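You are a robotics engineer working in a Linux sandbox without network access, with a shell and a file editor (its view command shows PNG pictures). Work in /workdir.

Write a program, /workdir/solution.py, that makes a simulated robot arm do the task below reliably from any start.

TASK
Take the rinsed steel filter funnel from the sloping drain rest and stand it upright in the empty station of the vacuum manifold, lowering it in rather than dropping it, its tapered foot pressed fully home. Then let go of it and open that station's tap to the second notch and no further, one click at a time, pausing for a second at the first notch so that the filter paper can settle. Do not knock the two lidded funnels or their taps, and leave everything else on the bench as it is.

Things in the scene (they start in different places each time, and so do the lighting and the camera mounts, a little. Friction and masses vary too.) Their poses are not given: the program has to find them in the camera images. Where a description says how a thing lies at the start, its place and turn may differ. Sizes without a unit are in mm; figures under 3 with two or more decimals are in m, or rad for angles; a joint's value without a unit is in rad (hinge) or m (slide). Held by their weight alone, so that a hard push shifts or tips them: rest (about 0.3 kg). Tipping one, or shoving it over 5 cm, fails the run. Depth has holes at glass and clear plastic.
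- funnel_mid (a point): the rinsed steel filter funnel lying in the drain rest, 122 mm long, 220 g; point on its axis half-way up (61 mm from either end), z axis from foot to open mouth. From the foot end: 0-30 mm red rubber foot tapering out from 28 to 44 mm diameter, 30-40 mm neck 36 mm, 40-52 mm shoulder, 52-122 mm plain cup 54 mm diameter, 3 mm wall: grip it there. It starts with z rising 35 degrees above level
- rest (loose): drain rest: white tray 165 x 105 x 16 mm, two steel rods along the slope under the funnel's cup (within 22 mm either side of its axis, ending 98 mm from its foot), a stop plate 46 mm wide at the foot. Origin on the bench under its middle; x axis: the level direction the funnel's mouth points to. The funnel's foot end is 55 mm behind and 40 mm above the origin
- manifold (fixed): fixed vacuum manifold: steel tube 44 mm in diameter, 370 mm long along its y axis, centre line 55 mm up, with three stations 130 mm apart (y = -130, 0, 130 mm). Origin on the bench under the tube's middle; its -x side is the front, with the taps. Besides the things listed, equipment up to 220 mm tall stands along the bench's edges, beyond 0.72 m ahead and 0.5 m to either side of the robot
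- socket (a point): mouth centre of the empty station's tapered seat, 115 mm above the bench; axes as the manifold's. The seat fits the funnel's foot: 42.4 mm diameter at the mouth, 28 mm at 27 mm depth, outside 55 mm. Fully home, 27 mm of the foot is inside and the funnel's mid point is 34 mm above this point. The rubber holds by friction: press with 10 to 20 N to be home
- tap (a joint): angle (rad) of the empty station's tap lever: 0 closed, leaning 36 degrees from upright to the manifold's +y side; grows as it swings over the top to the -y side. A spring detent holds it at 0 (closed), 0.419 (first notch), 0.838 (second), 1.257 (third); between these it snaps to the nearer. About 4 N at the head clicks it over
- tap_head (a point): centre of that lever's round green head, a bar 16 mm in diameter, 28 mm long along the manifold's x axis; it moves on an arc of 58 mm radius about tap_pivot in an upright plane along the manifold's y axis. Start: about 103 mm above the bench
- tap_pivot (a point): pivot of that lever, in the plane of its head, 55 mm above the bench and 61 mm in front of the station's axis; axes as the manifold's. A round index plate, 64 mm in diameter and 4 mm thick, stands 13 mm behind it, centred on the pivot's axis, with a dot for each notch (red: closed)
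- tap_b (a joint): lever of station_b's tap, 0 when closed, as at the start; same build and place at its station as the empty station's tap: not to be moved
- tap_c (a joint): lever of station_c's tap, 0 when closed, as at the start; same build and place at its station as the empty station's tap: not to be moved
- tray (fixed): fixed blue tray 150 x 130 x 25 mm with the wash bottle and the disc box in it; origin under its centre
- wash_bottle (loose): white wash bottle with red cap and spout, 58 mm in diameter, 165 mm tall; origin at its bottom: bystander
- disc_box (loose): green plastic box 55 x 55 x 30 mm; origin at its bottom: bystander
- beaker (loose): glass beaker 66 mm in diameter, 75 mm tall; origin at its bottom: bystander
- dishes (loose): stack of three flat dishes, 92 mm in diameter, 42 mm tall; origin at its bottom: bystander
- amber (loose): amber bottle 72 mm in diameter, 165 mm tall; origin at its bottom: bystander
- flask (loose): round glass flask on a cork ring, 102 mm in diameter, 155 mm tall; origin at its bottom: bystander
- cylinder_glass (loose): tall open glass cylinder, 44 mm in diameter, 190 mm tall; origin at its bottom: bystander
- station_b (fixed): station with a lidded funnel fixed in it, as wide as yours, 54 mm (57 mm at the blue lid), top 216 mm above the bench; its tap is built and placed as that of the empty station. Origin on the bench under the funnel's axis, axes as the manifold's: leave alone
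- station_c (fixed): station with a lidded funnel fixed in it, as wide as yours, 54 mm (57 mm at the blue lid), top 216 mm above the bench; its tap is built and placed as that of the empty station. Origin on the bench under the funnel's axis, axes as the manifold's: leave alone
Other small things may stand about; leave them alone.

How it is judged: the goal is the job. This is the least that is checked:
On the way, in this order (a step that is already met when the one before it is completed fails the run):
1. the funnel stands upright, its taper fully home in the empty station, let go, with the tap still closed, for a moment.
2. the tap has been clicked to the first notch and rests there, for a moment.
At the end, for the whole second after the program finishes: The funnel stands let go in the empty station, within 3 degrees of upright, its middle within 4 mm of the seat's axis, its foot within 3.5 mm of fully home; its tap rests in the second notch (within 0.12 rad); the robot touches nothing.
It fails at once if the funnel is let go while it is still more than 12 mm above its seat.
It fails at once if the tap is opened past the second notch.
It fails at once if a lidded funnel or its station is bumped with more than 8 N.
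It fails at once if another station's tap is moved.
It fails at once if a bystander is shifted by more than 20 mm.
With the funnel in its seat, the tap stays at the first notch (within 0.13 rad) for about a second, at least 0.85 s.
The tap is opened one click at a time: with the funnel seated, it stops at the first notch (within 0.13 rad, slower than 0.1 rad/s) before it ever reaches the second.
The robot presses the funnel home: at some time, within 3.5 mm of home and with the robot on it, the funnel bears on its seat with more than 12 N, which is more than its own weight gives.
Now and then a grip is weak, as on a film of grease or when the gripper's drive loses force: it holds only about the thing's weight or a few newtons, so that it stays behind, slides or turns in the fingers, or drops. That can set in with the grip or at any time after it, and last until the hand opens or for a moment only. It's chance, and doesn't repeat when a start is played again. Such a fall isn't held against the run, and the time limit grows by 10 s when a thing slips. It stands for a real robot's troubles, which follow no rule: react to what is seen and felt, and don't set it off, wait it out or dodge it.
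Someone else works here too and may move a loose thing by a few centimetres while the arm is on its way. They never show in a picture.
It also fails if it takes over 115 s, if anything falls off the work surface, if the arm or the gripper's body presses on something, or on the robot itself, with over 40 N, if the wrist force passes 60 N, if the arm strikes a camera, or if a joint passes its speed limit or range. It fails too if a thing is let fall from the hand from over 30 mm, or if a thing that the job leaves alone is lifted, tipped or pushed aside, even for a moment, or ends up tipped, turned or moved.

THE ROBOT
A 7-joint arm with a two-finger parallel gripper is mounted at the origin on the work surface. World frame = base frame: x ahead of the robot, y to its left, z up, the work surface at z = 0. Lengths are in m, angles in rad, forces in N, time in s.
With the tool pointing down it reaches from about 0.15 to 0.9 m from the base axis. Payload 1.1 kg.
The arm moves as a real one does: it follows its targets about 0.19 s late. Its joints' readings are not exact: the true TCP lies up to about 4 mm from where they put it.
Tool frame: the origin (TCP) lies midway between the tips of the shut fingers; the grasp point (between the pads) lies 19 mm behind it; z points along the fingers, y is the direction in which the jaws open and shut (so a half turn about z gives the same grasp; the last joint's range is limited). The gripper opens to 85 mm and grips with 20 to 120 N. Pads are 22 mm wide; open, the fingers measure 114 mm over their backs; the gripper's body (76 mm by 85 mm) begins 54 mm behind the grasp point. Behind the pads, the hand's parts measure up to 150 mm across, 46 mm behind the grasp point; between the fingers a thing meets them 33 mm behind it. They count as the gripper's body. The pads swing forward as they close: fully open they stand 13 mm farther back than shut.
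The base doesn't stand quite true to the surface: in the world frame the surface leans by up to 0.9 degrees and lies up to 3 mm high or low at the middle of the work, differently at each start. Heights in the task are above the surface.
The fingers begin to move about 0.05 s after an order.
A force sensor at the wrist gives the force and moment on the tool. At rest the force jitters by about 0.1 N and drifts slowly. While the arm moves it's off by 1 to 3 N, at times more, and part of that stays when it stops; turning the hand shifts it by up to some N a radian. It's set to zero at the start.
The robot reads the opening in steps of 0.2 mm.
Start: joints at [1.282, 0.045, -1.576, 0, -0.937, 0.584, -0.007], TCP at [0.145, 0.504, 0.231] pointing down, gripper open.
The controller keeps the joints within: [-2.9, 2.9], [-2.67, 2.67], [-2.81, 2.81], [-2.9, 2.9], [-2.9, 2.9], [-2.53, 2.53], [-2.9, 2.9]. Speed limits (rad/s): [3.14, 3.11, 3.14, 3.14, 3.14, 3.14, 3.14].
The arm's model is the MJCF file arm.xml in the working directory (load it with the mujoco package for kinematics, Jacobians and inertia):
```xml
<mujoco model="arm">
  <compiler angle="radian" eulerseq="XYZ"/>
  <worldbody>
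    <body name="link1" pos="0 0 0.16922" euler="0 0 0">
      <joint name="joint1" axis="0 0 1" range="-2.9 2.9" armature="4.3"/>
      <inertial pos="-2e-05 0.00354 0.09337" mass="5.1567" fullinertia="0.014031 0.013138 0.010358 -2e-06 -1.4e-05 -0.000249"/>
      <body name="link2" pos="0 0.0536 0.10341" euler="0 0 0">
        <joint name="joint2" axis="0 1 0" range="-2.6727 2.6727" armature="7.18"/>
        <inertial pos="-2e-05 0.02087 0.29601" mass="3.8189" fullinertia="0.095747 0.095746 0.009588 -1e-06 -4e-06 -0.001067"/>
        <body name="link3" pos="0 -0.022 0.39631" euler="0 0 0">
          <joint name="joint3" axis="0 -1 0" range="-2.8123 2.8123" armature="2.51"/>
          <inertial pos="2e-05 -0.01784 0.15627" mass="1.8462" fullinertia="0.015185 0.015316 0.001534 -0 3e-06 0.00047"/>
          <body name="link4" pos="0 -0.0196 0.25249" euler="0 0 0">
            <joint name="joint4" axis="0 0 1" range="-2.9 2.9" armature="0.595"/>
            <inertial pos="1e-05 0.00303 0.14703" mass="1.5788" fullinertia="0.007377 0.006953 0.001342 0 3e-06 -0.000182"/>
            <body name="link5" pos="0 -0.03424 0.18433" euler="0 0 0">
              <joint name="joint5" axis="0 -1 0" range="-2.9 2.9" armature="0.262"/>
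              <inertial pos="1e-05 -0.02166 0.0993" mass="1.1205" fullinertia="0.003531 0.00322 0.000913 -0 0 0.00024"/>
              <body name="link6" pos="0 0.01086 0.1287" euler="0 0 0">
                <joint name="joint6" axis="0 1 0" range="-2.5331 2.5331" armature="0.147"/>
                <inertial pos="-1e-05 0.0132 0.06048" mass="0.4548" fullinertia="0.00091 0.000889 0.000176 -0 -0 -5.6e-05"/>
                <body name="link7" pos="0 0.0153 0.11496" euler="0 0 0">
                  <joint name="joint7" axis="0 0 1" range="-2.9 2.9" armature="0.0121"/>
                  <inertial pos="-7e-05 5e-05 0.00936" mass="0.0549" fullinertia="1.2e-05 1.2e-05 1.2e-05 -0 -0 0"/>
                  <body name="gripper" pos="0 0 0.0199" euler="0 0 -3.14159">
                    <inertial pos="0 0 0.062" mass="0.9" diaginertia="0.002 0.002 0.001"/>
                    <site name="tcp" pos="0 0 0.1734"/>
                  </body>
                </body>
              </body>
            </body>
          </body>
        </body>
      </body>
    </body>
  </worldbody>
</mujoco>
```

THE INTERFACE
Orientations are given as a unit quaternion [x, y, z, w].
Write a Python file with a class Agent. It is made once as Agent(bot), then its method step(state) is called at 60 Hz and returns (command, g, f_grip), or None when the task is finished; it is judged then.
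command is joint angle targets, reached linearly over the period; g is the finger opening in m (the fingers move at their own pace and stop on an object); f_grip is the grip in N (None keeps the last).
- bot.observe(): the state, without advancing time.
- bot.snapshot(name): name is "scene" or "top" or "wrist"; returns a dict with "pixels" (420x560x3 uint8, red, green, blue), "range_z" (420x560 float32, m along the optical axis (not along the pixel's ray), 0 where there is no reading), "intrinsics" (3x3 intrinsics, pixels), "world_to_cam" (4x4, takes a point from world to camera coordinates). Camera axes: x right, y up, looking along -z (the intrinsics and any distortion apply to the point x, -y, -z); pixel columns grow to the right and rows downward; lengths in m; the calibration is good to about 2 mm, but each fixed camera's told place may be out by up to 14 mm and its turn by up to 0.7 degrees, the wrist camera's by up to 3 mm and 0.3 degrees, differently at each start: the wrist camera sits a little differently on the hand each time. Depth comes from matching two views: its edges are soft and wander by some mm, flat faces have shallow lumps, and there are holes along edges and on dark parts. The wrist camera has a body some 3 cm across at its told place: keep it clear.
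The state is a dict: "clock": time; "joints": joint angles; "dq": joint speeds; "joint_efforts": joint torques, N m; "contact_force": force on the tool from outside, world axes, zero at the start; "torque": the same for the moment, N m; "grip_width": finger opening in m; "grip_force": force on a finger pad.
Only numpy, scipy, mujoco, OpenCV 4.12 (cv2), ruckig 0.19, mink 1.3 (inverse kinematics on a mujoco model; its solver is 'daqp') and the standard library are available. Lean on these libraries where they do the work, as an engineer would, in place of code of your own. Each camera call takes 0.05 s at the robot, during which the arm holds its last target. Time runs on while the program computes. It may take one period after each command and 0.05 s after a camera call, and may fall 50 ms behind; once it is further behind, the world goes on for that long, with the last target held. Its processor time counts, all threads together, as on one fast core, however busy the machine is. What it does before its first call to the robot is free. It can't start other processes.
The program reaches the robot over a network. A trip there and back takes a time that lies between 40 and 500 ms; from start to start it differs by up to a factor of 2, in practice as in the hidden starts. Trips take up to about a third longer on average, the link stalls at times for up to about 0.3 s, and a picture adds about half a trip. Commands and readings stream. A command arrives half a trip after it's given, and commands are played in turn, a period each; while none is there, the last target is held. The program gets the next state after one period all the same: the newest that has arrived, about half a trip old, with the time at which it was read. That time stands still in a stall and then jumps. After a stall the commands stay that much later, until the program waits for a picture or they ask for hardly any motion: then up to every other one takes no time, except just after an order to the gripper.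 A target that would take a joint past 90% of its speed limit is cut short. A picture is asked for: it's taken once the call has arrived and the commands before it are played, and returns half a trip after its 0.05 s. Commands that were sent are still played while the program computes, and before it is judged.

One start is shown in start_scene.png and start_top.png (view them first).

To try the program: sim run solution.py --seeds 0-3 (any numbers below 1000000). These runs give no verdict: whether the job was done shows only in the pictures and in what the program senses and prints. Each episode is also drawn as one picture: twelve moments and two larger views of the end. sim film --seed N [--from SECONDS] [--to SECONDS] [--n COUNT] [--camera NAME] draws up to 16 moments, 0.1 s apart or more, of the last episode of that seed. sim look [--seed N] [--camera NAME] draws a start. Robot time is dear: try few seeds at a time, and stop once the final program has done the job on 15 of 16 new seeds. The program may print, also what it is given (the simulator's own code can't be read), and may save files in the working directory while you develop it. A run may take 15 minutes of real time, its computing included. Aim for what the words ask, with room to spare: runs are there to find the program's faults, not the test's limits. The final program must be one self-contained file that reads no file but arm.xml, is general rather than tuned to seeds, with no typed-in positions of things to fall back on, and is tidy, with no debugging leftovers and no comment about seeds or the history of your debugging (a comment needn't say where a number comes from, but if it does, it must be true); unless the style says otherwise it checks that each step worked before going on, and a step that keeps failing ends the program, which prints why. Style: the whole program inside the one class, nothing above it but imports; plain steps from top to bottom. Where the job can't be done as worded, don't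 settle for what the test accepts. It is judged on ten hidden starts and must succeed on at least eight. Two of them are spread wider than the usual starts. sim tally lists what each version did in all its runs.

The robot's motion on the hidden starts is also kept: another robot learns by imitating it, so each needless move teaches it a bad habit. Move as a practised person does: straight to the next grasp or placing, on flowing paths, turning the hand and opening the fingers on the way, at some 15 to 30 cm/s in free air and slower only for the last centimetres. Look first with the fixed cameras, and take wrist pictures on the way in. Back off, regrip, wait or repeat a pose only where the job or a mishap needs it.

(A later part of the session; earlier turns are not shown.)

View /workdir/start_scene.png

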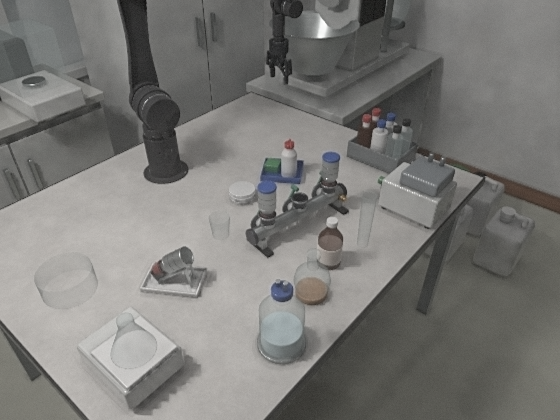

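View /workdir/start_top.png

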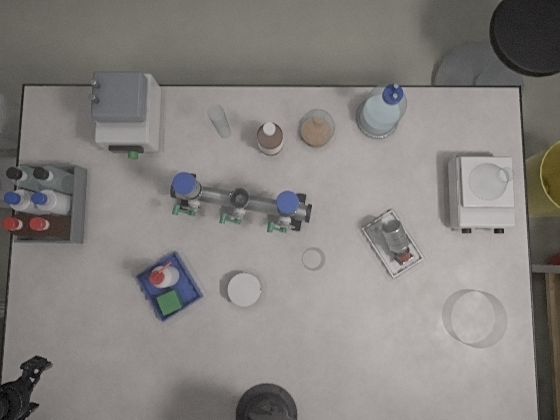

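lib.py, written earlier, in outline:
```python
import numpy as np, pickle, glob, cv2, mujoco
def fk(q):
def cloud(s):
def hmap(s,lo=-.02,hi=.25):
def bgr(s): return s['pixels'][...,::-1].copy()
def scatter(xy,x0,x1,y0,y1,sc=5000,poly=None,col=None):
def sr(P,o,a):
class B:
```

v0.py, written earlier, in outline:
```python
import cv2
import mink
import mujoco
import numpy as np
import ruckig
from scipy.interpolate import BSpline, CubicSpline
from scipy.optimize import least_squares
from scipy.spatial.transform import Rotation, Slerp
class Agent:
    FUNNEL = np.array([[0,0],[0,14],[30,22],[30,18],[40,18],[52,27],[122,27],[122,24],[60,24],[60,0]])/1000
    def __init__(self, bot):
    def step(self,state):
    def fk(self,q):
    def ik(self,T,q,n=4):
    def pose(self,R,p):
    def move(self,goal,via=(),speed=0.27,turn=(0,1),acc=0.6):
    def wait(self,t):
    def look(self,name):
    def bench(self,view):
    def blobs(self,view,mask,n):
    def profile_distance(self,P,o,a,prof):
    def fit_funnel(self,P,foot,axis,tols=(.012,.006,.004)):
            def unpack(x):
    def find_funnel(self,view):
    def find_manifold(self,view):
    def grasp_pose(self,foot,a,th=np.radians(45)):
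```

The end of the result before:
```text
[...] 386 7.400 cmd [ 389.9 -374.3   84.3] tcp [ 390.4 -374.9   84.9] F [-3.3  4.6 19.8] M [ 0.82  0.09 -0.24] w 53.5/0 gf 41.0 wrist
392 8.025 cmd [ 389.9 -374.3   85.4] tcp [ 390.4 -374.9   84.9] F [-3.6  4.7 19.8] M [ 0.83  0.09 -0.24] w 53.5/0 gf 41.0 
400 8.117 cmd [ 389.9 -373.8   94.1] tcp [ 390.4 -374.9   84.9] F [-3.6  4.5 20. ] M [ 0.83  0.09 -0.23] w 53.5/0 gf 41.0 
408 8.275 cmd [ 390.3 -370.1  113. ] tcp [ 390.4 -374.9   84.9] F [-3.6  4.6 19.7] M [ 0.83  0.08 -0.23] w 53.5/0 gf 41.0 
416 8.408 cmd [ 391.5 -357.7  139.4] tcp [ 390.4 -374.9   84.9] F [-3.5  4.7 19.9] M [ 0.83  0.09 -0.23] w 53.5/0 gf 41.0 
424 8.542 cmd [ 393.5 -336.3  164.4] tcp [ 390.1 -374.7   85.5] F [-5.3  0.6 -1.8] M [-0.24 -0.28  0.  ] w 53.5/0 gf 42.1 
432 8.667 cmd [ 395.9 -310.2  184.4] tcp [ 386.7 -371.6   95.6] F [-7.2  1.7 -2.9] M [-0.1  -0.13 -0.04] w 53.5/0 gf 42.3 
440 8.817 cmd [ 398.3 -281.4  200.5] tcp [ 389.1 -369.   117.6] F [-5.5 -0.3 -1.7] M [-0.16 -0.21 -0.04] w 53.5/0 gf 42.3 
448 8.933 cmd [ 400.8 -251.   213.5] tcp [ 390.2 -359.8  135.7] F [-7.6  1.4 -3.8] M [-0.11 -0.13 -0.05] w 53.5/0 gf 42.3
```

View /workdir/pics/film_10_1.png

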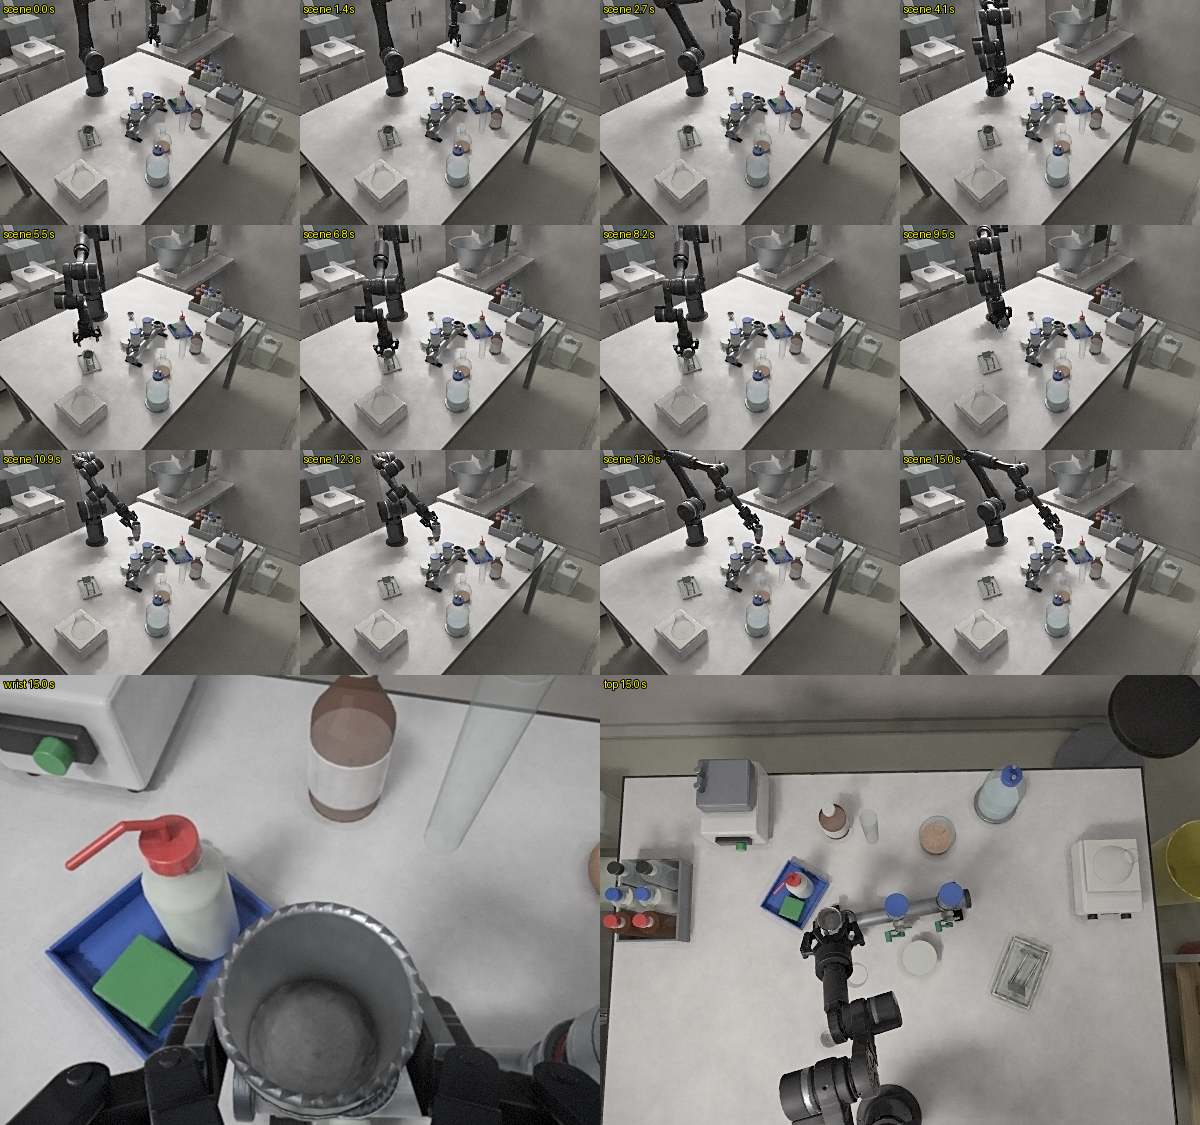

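```bash
cd /workdir; cat > t4.py <<'E'
from lib import *
import v0,time
from scipy.optimize import least_squares
from scipy.spatial.transform import Rotation as Ro
b=B(); A=v0.Agent(b); ims=[]
MOUNT=np.array([[0.0011,0.9499,0.3124,0.07985],[1,-.001,-.0003,-.0064],[0,.3124,-.9499,-.14295],[0,0,0,1]])
SOCK=np.array([[-27,27.5],[0,27.5],[0,21.2],[-27,14],[-27,0]])/1000
LID=np.array([[32,27],[95,27],[95,28.5],[101,28.5],[101,0]])/1000
TUBE=np.array([[-300,22],[300,22]])/1000
for f in sorted(glob.glob('data/r_*')):
    d=pickle.load(open(f,'rb'))
    b.s=d['snaps'][0][3]; S0=A.find_manifold(A.look(0))
    for k in range(1,6):
        b.s=d['snaps'][k][3]; v=A.look(0); st=d['snaps'][k][2]
        T=v['cam']@np.linalg.inv(MOUNT); Ti=np.linalg.inv(T)
        print(k,'tool at pic',T[:3,3],'obs after',fk(st['joints'])[:3,3])
        P=v['P'][v['ok']]; Pt=P@Ti[:3,:3].T+Ti[:3,3]
        if k==1:
            m=(Pt[:,2]>-.045)&(Pt[:,2]<-.018)&(np.abs(Pt[:,0])<.008)&(np.abs(np.abs(Pt[:,1])-.0425)<.008)
            print(' pads',[(np.median(Pt[m&(Pt[:,1]*s>0),1]),(m&(Pt[:,1]*s>0)).sum()) for s in (1,-1)])
            q=Pt[(Pt[:,2]<.01)]; ims.append(scatter(q[:,[1,2]],-.08,.08,-.07,.01,4000)); ims.append(scatter(q[:,[1,0]],-.08,.08,-.03,.03,4000))
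            continue
        A.eye=MOUNT[:3,3]; a=np.array([.7071,0,-.7071]); foot=np.array([0,0,-.015])-.097*a
        fo,a=A.fit_funnel(Pt[::7],foot,a,(.012,.006,.003,.002)); print(' inhand',fo+.097*a,a,np.degrees(np.arctan2(a[0],-a[2])))
        if k in(3,4):
            A.eye=v['cam'][:3,3]; c=A.bench(v); up=np.r_[-c[:2],1]; up/=np.linalg.norm(up); print(' bench',c)
            o=S0[:3,3].copy(); y=S0[:3,1]-up*(up@S0[:3,1])
            Pm=P[(Pt[:,2]>.07)&(P[:,2]>.05)&(np.abs((P-o)@S0[:3,0])<.06)][::5]
            def dist(Q,x):
                oo=o+x[:3]; yy=Ro.from_rotvec(up*x[3]).apply(y)
                return np.min([A.profile_distance(Q,oo,up,SOCK),A.profile_distance(Q,oo-.06*up,yy,TUBE)]+[A.profile_distance(Q,oo+yy*j*.13,up,LID) for j in(-2,-1,1,2)],0)
            x=np.zeros(4)
            for tol in(.025,.012,.005,.003):
                Q=Pm[dist(Pm,x)<tol]; Q=Q[::len(Q)//800+1]
                x=least_squares(lambda x:dist(Q,x),x,loss='soft_l1',f_scale=tol/4,x_scale=[1,1,1,10]).x
            oo=o+x[:3]; print(' socket',x,oo,oo[2]-oo[:2]@c[:2]-c[2])
            if k==3:
                yy=Ro.from_rotvec(up*x[3]).apply(y)
                ims.append(scatter(sr(P,oo,up),-.09,.07,0,.05,4000,SOCK))
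                ims.append(scatter(sr(P,oo+yy*.13*(1 if len(ims)<5 else -1),up),-.04,.12,0,.05,4000,LID))
cv2.imwrite('m.png',np.hstack([np.vstack(ims[:4]),np.vstack(ims[4:])]))
E
python t4.py
```

View /workdir/m.png

```text
socket 15 [ 0.6487 -0.0868  0.1228] [ 0.979 -0.202  0.   ]
1 tool at pic [0.3834 0.3485 0.1864] obs after [0.3845 0.3488 0.1826]
 pads [(np.float64(0.04410333908060782), np.int64(2217)), (np.float64(-0.04076385317389583), np.int64(1396))]
2 tool at pic [0.3597 0.3462 0.0889] obs after [0.36   0.3461 0.089 ]
 inhand [-0.0002  0.0015 -0.0143] [ 0.7103  0.0017 -0.7039] 45.26180846586446
3 tool at pic [0.5552 0.0068 0.2636] obs after [0.5557 0.0036 0.2611]
 inhand [-0.0002  0.0016 -0.0142] [ 0.7082  0.0033 -0.706 ] 45.08832700120322
 bench [-0.0036  0.0106  0.0041]
 socket [-0.0112 -0.005  -0.0072  0.0059] [ 0.6376 -0.0918  0.1156] 0.1148153306624236
4 tool at pic [0.5557 0.0038 0.259 ] obs after [0.5557 0.0038 0.2593]
 inhand [-0.0003  0.0015 -0.0141] [ 0.7078  0.0043 -0.7064] 45.05338509980589
 bench [-0.0035  0.0106  0.0039]
 socket [-0.0113 -0.0052 -0.0072  0.0057] [ 0.6375 -0.092   0.1155] 0.11482915276986631
5 tool at pic [ 0.6502 -0.0873  0.2387] obs after [ 0.657  -0.0884  0.2388]
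 inhand [-0.0004  0.0015 -0.0141] [ 0.706   0.0057 -0.7082] 44.91337341438954
socket 15 [0.5009 0.1146 0.1085] [ 0.981  0.192 -0.   ]
1 tool at pic [ 0.3964 -0.3595  0.1671] obs after [ 0.3989 -0.362   0.1607]
 pads [(np.float64(0.04122175388299344), np.int64(2130)), (np.float64(-0.043955593517267036), np.int64(1264))]
2 tool at pic [ 0.3902 -0.3748  0.0847] obs after [ 0.3904 -0.3749  0.0849]
 inhand [-0.     -0.0014 -0.0144] [ 0.7132 -0.005  -0.7009] 45.49893018135635
3 tool at pic [0.4078 0.0201 0.2494] obs after [0.4074 0.0248 0.2475]
 inhand [-0.0001 -0.0013 -0.0142] [ 0.7118 -0.0074 -0.7024] 45.380161291687976
 bench [-0.0179  0.0018  0.0075]
 socket [ 0.0078 -0.0178  0.0048 -0.0158] [0.5087 0.0969 0.1133] 0.11473111701322915
4 tool at pic [0.407  0.0249 0.2448] obs after [0.407  0.0249 0.245 ]
 inhand [-0.0001 -0.0014 -0.0143] [ 0.7119 -0.007  -0.7022] 45.39134978849123
 bench [-0.0179  0.0015  0.0075]
 socket [ 0.0081 -0.018   0.0048 -0.0183] [0.509  0.0966 0.1133] 0.11474355841154334
5 tool at pic [0.5025 0.1149 0.2225] obs after [0.5092 0.1161 0.2239]
 inhand [-0.0001 -0.0014 -0.0143] [ 0.7102 -0.0037 -0.704 ] 45.24764666291297
```

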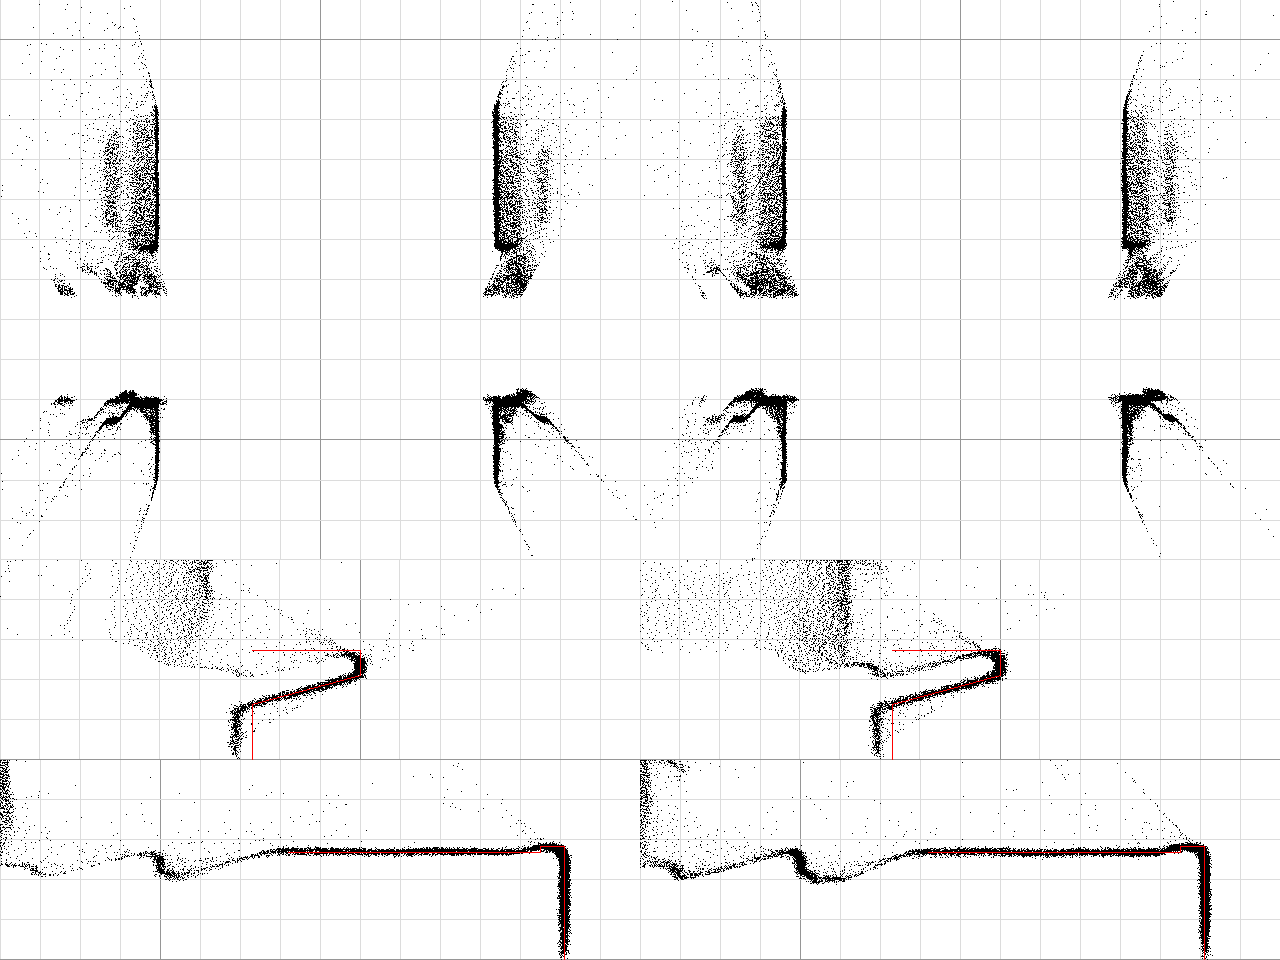

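```bash
cd /workdir; cat > solution.py <<'E'
import cv2
import mink
import mujoco
import numpy as np
import ruckig
from scipy.interpolate import BSpline, CubicSpline
from scipy.optimize import least_squares
from scipy.spatial.transform import Rotation, Slerp


class Agent:
    """Seats the filter funnel in the manifold's empty station and opens its tap by two clicks.

    The job is the generator `job`; each `yield` in it or below it is one control period.
    A funnel's pose is the pair (foot, axis). `seat` is the pose of the empty station's mouth.
    """

    class Failed(Exception):
        """A step kept failing."""

    DT = 1 / 60
    UP = np.array([0.0, 0.0, 1.0])

    # Outlines of round things as (place along the axis, radius), with the solid on the right.
    FUNNEL = np.array([[0, 0], [0, 14], [30, 22], [30, 18], [40, 18], [52, 27], [122, 27],
                       [122, 24], [60, 24], [60, 0]]) / 1000
    SOCKET = np.array([[-27, 20], [0, 27.5], [0, 21.2], [-31, 13], [-31, 0]]) / 1000
    LIDDED = np.array([[30, 27], [95, 27], [95, 28.5], [101, 28.5], [101, 0]]) / 1000
    TUBE = np.array([[-300, 22], [300, 22]]) / 1000

    PITCH = 0.130        # between stations
    HOME = 0.027         # depth of the foot in the seat
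    GRIP_AT = 0.097      # from the foot to where the hand's axis crosses the funnel's
    GRIP_DEPTH = 0.015   # from there on to the TCP
    NOTCH = 0.419        # tap angle per click
    OPEN = 0.085
    GRIP = 25.0

    # Balls (x, y, z, radius) in the tool frame that cover the open hand, camera and wrist.
    HAND = np.array([[0, 48, -22, 14], [0, -48, -22, 14], [0, 50, -50, 20], [0, -50, -50, 20],
                     [0, 52, -80, 24], [0, -52, -80, 24], [0, 0, -110, 46], [0, 0, -165, 46],
                     [80, -6, -143, 22], [0, 0, -235, 55], [0, 0, -310, 70]]) / 1000

    def __init__(self, bot):
        self.bot = bot
        model = mujoco.MjModel.from_xml_path("arm.xml")
        self.arm = mink.Configuration(model)
        self.reach = mink.FrameTask("tcp", "site", position_cost=1.0, orientation_cost=0.4)
        self.posture = mink.PostureTask(model, cost=0.002 * np.array([0, 0, 0, 1, 1, 1, 0]))
        self.posture.set_target(np.array([0, 0, 0, 0, -0.9, 0.2, 0]))
        self.limits = [mink.ConfigurationLimit(model, min_distance_from_limits=0.05)]
        self.state = bot.observe()
        self.q = np.array(self.state["joints"])
        self.opening, self.grip = self.OPEN, self.GRIP
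        self.script = self.job()

    def step(self, state):
        self.state = state
        try:
            next(self.script)
        except StopIteration:
            return None
        except self.Failed as why:
            print("Stopped:", why)
            return None
        return self.q, self.opening, self.grip

    # ---------------------------------------------------------------- the job

    def job(self):
        self.calibrate_wrist()
        top = self.look("top")
        self.map_obstacles(top)
        self.find_manifold(top)
        self.funnel = self.spot_funnel(top)
        yield from self.pick()
        yield from self.carry()
        yield from self.experiment()

    def experiment(self):
        home = self.hand_over_seat(0.0)
        yield from self.move(self.hand_over_seat(0.004), speed=0.04)
        yield from self.wait(1)
        f0=self.state['contact_force'].copy()
        for k in range(40):
            h=0.004-k*.0004
            yield from self.move(self.hand_over_seat(h), speed=0.04)
            yield from self.wait(.7)
            f=self.state['contact_force']-f0
            print(round(h*1000,1),((self.fk(self.state['joints'])-home)[:3,3]*1000).round(2),f.round(1),self.state['grip_force'])
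            if np.linalg.norm(f)>38: break
        self.see_hold(self.look('wrist'))
        self.opening=self.OPEN
        yield from self.wait(.5)
        yield from self.tap()

    def tap(self):
        x, y, up = self.seat[:3, :3].T
        here = self.fk(self.q)[:3, 3]
        ready = self.hand_at_tap(0.0)
        ready[:3, 3] += 0.075 * up - 0.03 * x
        yield from self.move(ready, via=[here - 0.075 * x + 0.02 * up], turn=(0.3, 1))
        view=self.look('wrist')
        print(self.tap_angle(view))
        self.opening=0.026
        yield from self.move(self.hand_at_tap(0.0), speed=0.12)
        self.look('wrist')
        for n in (1,2):
            yield from self.move(self.hand_at_tap(n*self.NOTCH+.035), via=[self.hand_at_tap((n-.5)*self.NOTCH)[:3,3]],speed=0.04)
            yield from self.wait(.3)
            print(self.tap_angle(self.look('wrist')))
            yield from self.wait(.8)
        yield from self.move(self.shifted(self.fk(self.q),.05*up-.03*x))
        print(self.tap_angle(self.look('wrist')))

    def pick(self):
        grasp = self.grasp_pose(self.funnel, np.radians(45))
        above = self.shifted(grasp, -0.08 * grasp[:3, 2])
        yield from self.travel(above, leave=0.0, arrive=0.06)
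        self.funnel = self.fit_funnel(self.look("wrist"), self.guesses_near(self.funnel))
        grasp = self.grasp_pose(self.funnel, np.radians(45))
        yield from self.move(grasp, via=[grasp[:3, 3] - 0.06 * grasp[:3, 2]], speed=0.15)
        self.opening = 0.0
        yield from self.wait(2.0, until=lambda: self.state["grip_force"] > 10)
        self.hold = self.transformed(np.linalg.inv(grasp), self.funnel)
        return True

    def carry(self):
        x, y, up = self.seat[:3, :3].T
        side = np.sign((self.funnel[0] - self.seat[:3, 3]) @ y)
        spot = self.seat[:3, 3] - 0.105 * x + 0.07 * side * y + 0.13 * up
        outlook = self.pose(self.facing(self.unit(x + self.unit(spot * [1, 1, 0])), 55), spot)
        yield from self.travel(outlook, leave=0.1, arrive=0.0, load=self.hold)
        view = self.look("wrist")
        self.see_hold(view)
        self.fit_manifold(view)
        hover = self.hand_over_seat(self.HOME + 0.012)
        yield from self.move(hover, via=[hover[:3, 3] - 0.04 * x + 0.035 * up, hover[:3, 3] + 0.035 * up], turn=(0, .85))
        self.see_hold(self.look("wrist"))

    # ---------------------------------------------------------------- hand poses

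    def grasp_pose(self, funnel, slant, roll=0.0):
        """Hand across the cup, `slant` from the funnel's axis, with the camera over the mouth."""
        foot, axis = funnel
        y = Rotation.from_rotvec(roll * axis).apply(self.unit(np.cross(axis, self.UP)))
        z = -np.cos(slant) * axis - np.sin(slant) * np.cross(y, axis)
        return self.pose(np.c_[np.cross(y, z), y, z],
                         foot + self.GRIP_AT * axis + self.GRIP_DEPTH * z)

    def hand_over_seat(self, height):
        """Hand pose that has the held funnel upright on the seat's axis, `height` above home."""
        foot, axis = self.hold
        _, y, up = self.seat[:3, :3].T
        turn = Rotation.align_vectors([up, -y], [axis, [0, 1, 0]], weights=[np.inf, 1])[0]
        return self.pose(turn.as_matrix(),
                         self.seat[:3, 3] + (height - self.HOME) * up - turn.apply(foot))

    def tap_head(self, angle):
        lean = np.radians(36) - angle
        local = [-0.061, 0.058 * np.sin(lean), 0.058 * np.cos(lean) - 0.060]
        return self.seat[:3, 3] + self.seat[:3, :3] @ local

    def hand_at_tap(self, angle):
        return self.pose(self.facing(self.seat[:3, 0], 55), self.tap_head(angle) - 0.004 * self.UP)

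    def facing(self, heading, dip):
        """Hand pointing along `heading`, `dip` degrees below level, with the camera on top."""
        y = self.unit(np.cross(heading, self.UP))
        z = Rotation.from_rotvec(-dip * y, degrees=True).apply(np.cross(self.UP, y))
        return np.c_[np.cross(y, z), y, z]

    # ---------------------------------------------------------------- seeing

    def look(self, camera):
        """A picture as world points, with colour masks and each point's height over the bench."""
        shot = self.bot.snapshot(camera)
        depth, lens = shot["range_z"], shot["intrinsics"]
        cam = np.linalg.inv(shot["world_to_cam"])
        view = {}
        if camera == "wrist":
            view["hand"] = cam @ np.linalg.inv(self.told_mount)
            cam = view["hand"] @ self.mount
        rays = self.rays(shot) @ cam[:3, :3].T
        points = cam[:3, 3] + rays * depth[..., None]
        hue, sat, val = cv2.split(
            cv2.cvtColor(cv2.GaussianBlur(shot["pixels"], (3, 3), 0), cv2.COLOR_RGB2HSV))
        valid = depth > 0
        vivid = valid & (sat > 70) & (val > 25)
        plane = self.fit_bench(points[::5, ::5][valid[::5, ::5]])
        view.update(eye=cam[:3, 3], rays=rays, points=points, depth=depth, valid=valid,
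                    area=(depth / lens[0, 0]) ** 2, up=self.unit(np.r_[-plane[:2], 1]),
                    height=points[..., 2] - points[..., :2] @ plane[:2] - plane[2],
                    red=vivid & ((hue < 8) | (hue > 170)),
                    green=vivid & (hue > 55) & (hue < 95),
                    blue=vivid & (hue > 103) & (hue < 125))
        return view

    @staticmethod
    def rays(shot):
        (fx, _, cx), (_, fy, cy), _ = shot["intrinsics"]
        row, col = np.indices(shot["range_z"].shape)
        return np.stack([(col - cx) / fx, (cy - row) / fy, -np.ones(row.shape)], -1)

    def calibrate_wrist(self):
        """Find the camera's place on the hand; the open pads show its sideways error."""
        shot = self.bot.snapshot("wrist")
        hand = self.fk(self.bot.observe()["joints"])
        self.told_mount = np.linalg.inv(shot["world_to_cam"] @ hand)
        points = (self.rays(shot) * shot["range_z"][..., None]).reshape(-1, 3)
        x, y, z = (points @ self.told_mount[:3, :3].T + self.told_mount[:3, 3]).T
        pads = (abs(x) < 0.008) & (abs(abs(y) - self.OPEN / 2) < 0.008) & (abs(z + 0.032) < 0.013)
        error = (np.median(y[pads & (y > 0)]) + np.median(y[pads & (y < 0)])) / 2
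        self.mount = self.shifted(self.told_mount, [0, -error, 0])

    @staticmethod
    def fit_bench(points):
        """(a, b, c) of the bench's plane z = a x + b y + c."""
        points = points[abs(points[:, 2]) < 0.04]
        terms = np.c_[points[:, :2], np.ones(len(points))]
        plane = np.array([0, 0, np.median(points[:, 2])])
        for band in (0.015, 0.008, 0.004, 0.003):
            near = abs(terms @ plane - points[:, 2]) < band
            plane = np.linalg.lstsq(terms[near], points[near, 2], rcond=None)[0]
        return plane

    @staticmethod
    def blobs(view, mask, least):
        """The middles of a mask's patches of at least `least` pixels."""
        count, label, stats, _ = cv2.connectedComponentsWithStats(mask.astype(np.uint8))
        return [np.median(view["points"][label == i], axis=0)
                for i in range(1, count) if stats[i, cv2.CC_STAT_AREA] >= least]

    @staticmethod
    def surface_gap(points, eye, origin, axis, outline):
        """Distance of each point from those faces of a round thing that are turned to the eye."""
        along = (points - origin) @ axis
        outward = points - origin - np.outer(along, axis)
        radius = np.linalg.norm(outward, axis=1) + 1e-9
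        run, rise = np.diff(outline, axis=0).T
        ds, dr = along[:, None] - outline[:-1, 0], radius[:, None] - outline[:-1, 1]
        t = np.clip((ds * run + dr * rise) / (run ** 2 + rise ** 2), 0, 1)
        sight = eye - points
        hidden = np.outer((sight * outward).sum(1) / radius, run) < np.outer(sight @ axis, rise)
        return np.sqrt(((ds - t * run) ** 2 + (dr - t * rise) ** 2 + hidden).min(1))

    @staticmethod
    def thinned(points, most):
        return points[::len(points) // most + 1]

    def fit(self, gap, points, scale, bands):
        """Parameters that lay a model on the points, heeding an ever narrower band around it."""
        x = np.zeros(len(scale))
        for band in bands:
            near = self.thinned(points[gap(x, points) < band], 500)
            if len(near) < 20:
                break
            x = least_squares(gap, x, args=(near,), loss="soft_l1", f_scale=band / 4,
                              x_scale=scale, max_nfev=8).x
        return x

    def fit_funnel(self, view, guesses):
        """The funnel's pose, refined from the best of the guesses, or None if it is not there."""
        eye = view["eye"]
        middles = np.array([foot + 0.07 * axis for foot, axis in guesses])
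        inside = ((view["points"] > middles.min(0) - 0.08)
                  & (view["points"] < middles.max(0) + 0.08)).all(-1)
        inside &= view["valid"] & (view["height"] > 0.018)
        pick = self.thinned(np.flatnonzero(inside), 2500)
        if len(pick) < 50:
            return None
        points = view["points"].reshape(-1, 3)[pick]
        area = view["area"].ravel()[pick] * inside.sum() / len(pick)

        def covered(funnel, band, stride=1):
            gap = self.surface_gap(points[::stride], eye, *funnel, self.FUNNEL)
            return stride * area[::stride] @ np.maximum(1 - (gap / band) ** 2, 0)

        def refined(foot, axis):
            across = np.linalg.svd(axis[None])[2][1:]

            def funnel(x):
                turned = self.unit(axis + x[3:] @ across)
                return foot + x[:3] + 0.08 * (axis - turned), turned
            return funnel(self.fit(lambda x, p: self.surface_gap(p, eye, *funnel(x), self.FUNNEL),
                                   points, [1, 1, 1, 20, 20], (0.018, 0.009, 0.004, 0.003)))

        ranked = sorted(guesses, key=lambda g: -covered(g, 0.012, len(pick) // 400 + 1))
        best = max((refined(*g) for g in ranked[:2]), key=lambda f: covered(f, 0.004))
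        print('funnel',best[0].round(4),best[1].round(3),round(covered(best,.004)*1e6))
        return best if covered(best, 0.004) > 0.0013 else None

    def guesses_near(self, funnel):
        foot, axis = funnel
        steps = np.linspace(-0.06, 0.06, 9)
        return [(foot + [dx, dy, 0], axis) for dx in steps for dy in steps]

    def spot_funnel(self, view):
        """Search a picture for the funnel, sloping or lying, starting from its red foot."""
        low = (view["height"] > 0.005) & (view["height"] < 0.11)
        for red in self.blobs(view, view["red"] & low, 10):
            middle = red + 0.016 * self.unit(red - view["eye"])
            axes = [np.array([np.cos(yaw) * np.cos(rise), np.sin(yaw) * np.cos(rise), np.sin(rise)])
                    for yaw in np.radians(np.arange(0, 360, 12)) for rise in np.radians([0, 35])]
            funnel = self.fit_funnel(view, [(middle - 0.015 * axis, axis) for axis in axes])
            if funnel is not None:
                return funnel
        return None

    def see_hold(self, view):
        """Measure how the funnel sits between the pads, however it may have slid or turned."""
        guesses = []
        for slant in np.radians(np.arange(-15, 106, 15)):
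            axis = np.array([np.sin(slant), 0, -np.cos(slant)])
            for slide in (-0.012, 0.0, 0.012, 0.024):
                foot = -self.GRIP_DEPTH * self.UP - (self.GRIP_AT + slide) * axis
                guesses.append(self.transformed(view["hand"], (foot, axis)))
        funnel = self.fit_funnel(view, guesses)
        if funnel is not None:
            self.hold = self.transformed(np.linalg.inv(view["hand"]), funnel)
            print(' hold',(self.hold[0]+.097*self.hold[1]).round(4),np.degrees(np.arctan2(self.hold[1][0],-self.hold[1][2])).round(1),self.hold[1][1].round(3))
        return funnel is not None

    def find_manifold(self, view):
        """Two blue lids give the row of stations; the empty one has a green tap but no lid."""
        lids = self.blobs(view, view["blue"] & (abs(view["height"] - 0.216) < 0.015), 100)
        green = view["points"][view["green"]]
        found = []
        for a, b in [(a, b) for a in lids for b in lids if b[1] > a[1]]:
            span = np.linalg.norm(b - a) / self.PITCH
            y = self.unit((b - a) * [1, 1, 0])
            for slot, lidded in ((0.5, (-1, 1)), (-1, (1, 2)), (2, (-2, -1))):
                if abs(span - (lidded[1] - lidded[0])) < 0.12:
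                    self.seat = self.pose(np.c_[np.cross(y, self.UP), y, self.UP],
                                          a + slot * (b - a) - 0.101 * self.UP)
                    votes = (np.linalg.norm(green - self.tap_head(0.0), axis=1) < 0.025).sum()
                    found.append((votes, self.seat, lidded))
        if not found:
            raise self.Failed("the manifold is not to be seen")
        _, self.seat, self.lidded = max(found, key=lambda f: f[0])
        print('seat',self.seat[:3,3].round(4),[f[0] for f in found])

    def fit_manifold(self, view):
        """Refine the seat's pose on the socket, the tube and the lidded funnels."""
        eye, up = view["eye"], view["up"]
        mouth, row = self.seat[:3, 3], self.unit(np.cross(up, self.seat[:3, 0]))
        points = view["points"][view["valid"] & (view["height"] > 0.055)]
        points = self.thinned(points[abs((points - mouth) @ self.seat[:3, 0]) < 0.06], 4000)

        def placed(x):
            return mouth + x[:3], Rotation.from_rotvec(x[3] * up).apply(row)

        def gap(x, p):
            origin, y = placed(x)
            parts = [(origin, up, self.SOCKET), (origin - 0.060 * up, y, self.TUBE)]
            parts += [(origin + n * self.PITCH * y, up, self.LIDDED) for n in self.lidded]
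            return np.min([self.surface_gap(p, eye, *part) for part in parts], axis=0)

        origin, y = placed(self.fit(gap, points, [1, 1, 1, 10], (0.03, 0.012, 0.005, 0.003)))
        on_socket = (self.surface_gap(points, eye, origin, up, self.SOCKET) < 0.002).sum()
        print('seat',origin.round(4),(origin-mouth).round(4),on_socket)
        self.seat = self.pose(np.c_[np.cross(y, up), y, up], origin)

    def tap_angle(self, view):
        points = view["points"][view["green"]]
        x, y, z = ((points - self.seat[:3, 3]) @ self.seat[:3, :3] + [0.061, 0, 0.060]).T
        head = (abs(x) < 0.016) & (abs(y) < 0.06) & (abs(np.hypot(y, z) - 0.060) < 0.010) & (z > 0)
        if head.sum() < 50:
            return None
        angles = np.arange(-0.2, 1.5, 0.01)
        lean = np.radians(36) - angles[:, None]
        off = np.hypot(y[head] - 0.058 * np.sin(lean), z[head] - 0.058 * np.cos(lean)) - 0.008
        return angles[np.minimum(abs(off), 0.003).sum(1).argmin()]

    def map_obstacles(self, view):
        """Keep the tops of the things on the bench, one per square centimetre."""
        square = np.ones((3, 3), np.uint8)
        depth = view["depth"]
        smooth = cv2.dilate(depth, square) - cv2.erode(np.where(depth > 0, depth, 9), square) < 0.04
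        solid = view["valid"] & smooth & (view["height"] > 0.025) & (view["height"] < 0.235)
        # Glass gives no depth; it is taken to be as tall as the beaker.
        rays = view["rays"][cv2.morphologyEx((depth == 0).astype(np.uint8), cv2.MORPH_OPEN, square) > 0]
        glass = view["eye"] + rays * (0.075 - view["eye"][2]) / rays[:, 2:]
        points = np.vstack([view["points"][solid], glass])
        points = points[np.hypot(points[:, 0], points[:, 1]) > 0.15]
        points = points[np.argsort(-points[:, 2])]
        self.obstacles = points[np.unique(np.round(points[:, :2] / 0.01), axis=0, return_index=True)[1]]

    # ---------------------------------------------------------------- moving

    def fk(self, q):
        self.arm.update(q)
        return self.arm.get_transform_frame_to_world("tcp", "site").as_matrix()

    def ik(self, pose, q):
        self.arm.update(q)
        self.reach.set_target(mink.SE3.from_matrix(pose))
        for _ in range(3):
            change = mink.solve_ik(self.arm, [self.reach, self.posture], 1.0, "daqp",
                                   damping=3e-4, limits=self.limits)
            self.arm.integrate_inplace(change, 1.0)
        return self.arm.q.copy()

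    def route(self, goal, via=(), turn=(0, 1)):
        """Evenly spaced hand poses on a curve to `goal` that is drawn towards the `via` points.

        The hand swings round with the base, and makes the rest of its turn in the span `turn`.
        """
        start = self.fk(self.q)
        corners = np.array([start[:3, 3], *via, goal[:3, 3]])
        degree = min(3, len(corners) - 1)
        knots = np.r_[[0] * degree, np.linspace(0, 1, len(corners) - degree + 1), [1] * degree]
        curve = BSpline(knots, corners, degree)(np.linspace(0, 1, 200))
        arc = np.r_[0, np.cumsum(np.linalg.norm(np.diff(curve, axis=0), axis=1))]
        angle = Rotation.from_matrix(start[:3, :3].T @ goal[:3, :3]).magnitude()
        length = max(arc[-1], 0.15 * angle, 1e-4)
        share = np.linspace(0, 1, int(length / 0.02) + 6)
        places = np.stack([np.interp(share * arc[-1], arc, c) for c in curve.T], axis=1)
        swing = Rotation.from_euler("z", np.arctan2(places[:, 1:2], places[:, :1]))
        ends = swing[[0, -1]].inv() * Rotation.from_matrix([start[:3, :3], goal[:3, :3]])
        t = np.clip((share - turn[0]) / (turn[1] - turn[0]), 0, 1)
        turns = (swing * Slerp([0, 1], ends)(t * t * (3 - 2 * t))).as_matrix()
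        return np.array([self.pose(*both) for both in zip(turns, places)]), length

    def clearance(self, poses, load=None):
        """For each hand pose, the room between the obstacles and the hand with its load."""
        balls = self.HAND
        if load is not None:
            balls = np.vstack([balls] + [np.r_[load[0] + s * load[1], 0.027] for s in (0.02, 0.06, 0.1)])
        foot, axis = self.funnel
        tops = self.obstacles[np.linalg.norm((self.obstacles - foot - 0.07 * axis)[:, :2], axis=1) > 0.075]
        room = []
        for pose in poses:
            near = tops[np.linalg.norm(tops[:, :2] - pose[:2, 3], axis=1) < 0.35]
            offset = (balls[:, :3] @ pose[:3, :3].T + pose[:3, 3])[:, None] - near
            offset[..., 2] = np.maximum(offset[..., 2], 0)
            room.append(np.min(np.linalg.norm(offset, axis=-1) - balls[:, 3:], initial=1.0))
        return np.array(room)

    def travel(self, goal, leave, arrive, load=None, stop=None):
        a, b = self.fk(self.q)[:3, 3], goal[:3, 3]
        for arch in (0.0, 0.04, 0.08, 0.13, 0.2):
            middle = (a + b) / 2
            middle[:2] *= max(1, 0.9 * min(np.hypot(*a[:2]), np.hypot(*b[:2])) / np.hypot(*middle[:2]))
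            middle[2] = max(a[2], b[2]) + arch
            via = [middle]
            if leave + arch > 0:
                via.insert(0, a + (leave + arch) * self.UP)
            if arrive + arch > 0:
                via.append(b + (arrive + arch) * self.UP)
            poses, length = self.route(goal, via, (0.1 if load else 0, 0.95))
            room = self.clearance(poses, load)
            gone = np.linspace(0, length, len(room))
            wanted = np.minimum(0.04, np.minimum(room[0] + 0.1 * gone, room[-1] + 0.1 * gone[::-1]) - 0.01)
            print(' arch',arch,(room*1000).astype(int)[::2])
            if (room > wanted).all():
                break
        return (yield from self.follow(poses, length, 0.28, stop))

    def move(self, goal, via=(), speed=0.25, turn=(0, 1), stop=None):
        return (yield from self.follow(*self.route(goal, via, turn), speed, stop))

    def follow(self, poses, length, speed, stop):
        """Run smoothly through the poses. If `stop()` comes true, brake and return False."""
        joints = [self.q]
        for pose in poses[1:]:
            joints.append(self.ik(pose, joints[-1]))
        gone = np.linspace(0, length, len(poses))
        path = CubicSpline(gone, joints)
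        if length>.05: print(' move',round(length,3),joints[-1].round(2),abs(path(gone,1)).max().round(1))
        timer, now, then = ruckig.Ruckig(1, self.DT), ruckig.InputParameter(1), ruckig.OutputParameter(1)
        now.target_position = [length]
        now.max_velocity = [min(speed, 1.8 / max(abs(path(gone, 1)).max(), 1e-6))]
        now.max_acceleration, now.max_jerk = [0.7], [5.0]
        result, stopped = ruckig.Result.Working, False
        while result == ruckig.Result.Working:
            if stop is not None and not stopped and stop():
                stopped = True
                now.control_interface = ruckig.ControlInterface.Velocity
            result = timer.update(now, then)
            then.pass_to_input(now)
            self.q = path(min(then.new_position[0], length))
            yield
        return not stopped

    def wait(self, seconds, until=lambda: False):
        """Hold still, at most until `until()` comes true; return whether it did."""
        for _ in range(round(seconds / self.DT)):
            if until():
                return True
            yield
        return False

    # ---------------------------------------------------------------- geometry

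    @staticmethod
    def unit(vector):
        return vector / np.linalg.norm(vector)

    @staticmethod
    def pose(rotation, place):
        return np.vstack([np.c_[rotation, place], [0, 0, 0, 1]])

    def shifted(self, pose, shift):
        return self.pose(pose[:3, :3], pose[:3, 3] + shift)

    @staticmethod
    def transformed(pose, funnel):
        return pose[:3, :3] @ funnel[0] + pose[:3, 3], pose[:3, :3] @ funnel[1]
E
mv data/r_* old; cat solution.py devtail.py > dev.py; sim run dev.py --seeds 2
```

```text
seed 2: ran (49.38 s, 0.6 s of it while the program computed)
  peaks (forces smoothed over 0.04 s; joint_speed as a share of its limit): {'wrist_N': 37.24, 'joint_speed': 0.51}
  printed:
    seat [0.5074 0.0657 0.1236] [np.int64(0), np.int64(9)]
    funnel [0.5259 0.2324 0.0501] [ 0.805 -0.108  0.583] 3898
     arch 0.0 [  0  17  21  10  26  57  90 125 161 198 197 183 172 158 148 141 135]
     move 0.565 [ 0.3   0.53 -1.11  0.07 -1.    0.66  0.43] 2.1
    funnel [0.5119 0.223  0.0435] [ 0.816 -0.071  0.574] 3379
     move 0.091 [ 0.3   0.55 -1.25  0.07 -1.    0.5   0.38] 2.5
     arch 0.0 [26 41 61 63 67 67 61 58 61 68]
     move 0.278 [ 0.64 -0.61 -2.16 -0.34 -1.08  0.    0.63] 5.8
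    funnel [0.3991 0.153  0.1722] [0.178 0.026 0.984] 3517
     hold [ 0.0007  0.     -0.0139] 45.1 -0.011
    seat [0.4922 0.0616 0.1142] [-0.0152 -0.0041 -0.0094] 1107
     move 0.148 [ 0.48 -0.53 -2.32 -0.64 -0.82 -0.04  1.  ] 3.8
    funnel [0.4886 0.0611 0.1342] [ 0.001 -0.01   1.   ] 3497
     hold [ 0.0007  0.     -0.0139] 45.1 -0.007
    4.0 [-0.19 -0.02  3.1 ] [-0.9  0.6 -0.5] 29.837904274463654
    3.6 [-0.05 -0.21  3.59] [-1.  -0.2 -0.7] 29.81135806068778
    3.2 [-0.02 -0.06  3.21] [-1.3 -0.6 -0.6] 29.79413542896509
    2.8 [ 0.02 -0.01  2.84] [-1.4 -0.3 -0.6] 29.80595748871565
    2.4 [0.02 0.05 2.47] [-1.7  0.  -0.1] 29.835847914218903
    2.0 [0.1  0.1  2.19] [-1.5  0.1  0.9] 29.87811223603785
    1.6 [0.18 0.15 1.94] [-1.2 -0.5  3.5] 29.968073135241866
    1.2 [0.27 0.2  1.74] [-1.2 -1.2  7. ] 30.08938335813582
    0.8 [0.4  0.2  1.66] [-1.5 -1.8  8.5] 30.16323815099895
    0.4 [0.63 0.23 1.55] [-2. -2. 10.] 30.251403115689754
    0.0 [0.74 0.23 1.51] [-2.5 -1.8 10.6] 30.309500182047486
    -0.4 [0.94 0.26 1.44] [-3.2 -1.7 12. ] 30.412933621555567
    -0.8 [1.12 0.27 1.38] [-4.1 -2.1 13.5] 30.522850938141346
    -1.2 [1.29 0.27 1.34] [-4.9 -2.2 15. ] 30.643364628776908
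    -1.6 [1.45 0.26 1.31] [-6.1 -2.4 16.5] 30.76127601787448
    -2.0 [1.57 0.27 1.28] [-6.8 -2.9 17.8] 30.862251296639442
    -2.4 [1.72 0.24 1.25] [-8.2 -2.8 19.4] 31.016019601374865
    -2.8 [1.84 0.23 1.22] [-9.1 -2.9 20.4] 31.115842116996646
    -3.2 [1.96 0.27 1.18] [-9.5 -3.1 21.5] 31.17409952916205
    -3.6 [2.11 0.24 1.17] [-10.7  -3.   22.6] 31.302961986511946
    -4.0 [2.22 0.27 1.13] [-11.4  -3.   23.5] 31.37061132118106
    -4.4 [2.33 0.25 1.12] [-12.4  -3.   24.6] 31.45883289165795
    -4.8 [2.46 0.24 1.12] [-13.5  -3.2  25.6] 31.564600747078657
    -5.2 [2.56 0.27 1.08] [-13.6  -3.2  26.3] 31.61562815308571
    -5.6 [2.68 0.26 1.07] [-14.8  -3.2  27.3] 31.74312603659928
    -6.0 [2.79 0.27 1.05] [-15.7  -3.   28.4] 31.849877843633294
    -6.4 [2.9  0.27 1.04] [-16.1  -3.1  29.1] 31.93107177503407
    -6.8 [3.01 0.29 1.01] [-17.   -2.7  30. ] 32.03243013471365
    -7.2 [3.12 0.26 1.01] [-17.9  -2.5  30.6] 32.17363896779716
    -7.6 [3.22 0.29 0.98] [-18.2  -2.7  31.2] 32.24477450363338
    -8.0 [3.33 0.27 0.98] [-19.3  -2.1  32.5] 32.395246932283044
    -8.4 [3.44 0.25 0.98] [-20.3  -2.   33.4] 32.51282041892409
    funnel [0.4939 0.0629 0.0867] [ 0.017 -0.018  1.   ] 3490
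     hold [-0.0002  0.0001 -0.0128] 46.9 -0.004
     move 0.111 [ 0.7  -0.63 -2.38 -0.53 -0.82  0.22  1.06] 3.8
    -0.009999999999999842
     move 0.081 [ 0.62 -0.44 -2.44 -0.62 -0.68  0.1   1.16] 2.9
    0.4000000000000005
    0.840000000000001
     move 0.058 [ 0.56 -0.72 -2.44 -0.47 -0.86  0.13  0.91] 3.3
    0.840000000000001
    saved data/r_1799214096.388.pkl
seed 2 drawn, picture: /workdir/pics/film_11_2.png
1 run
```

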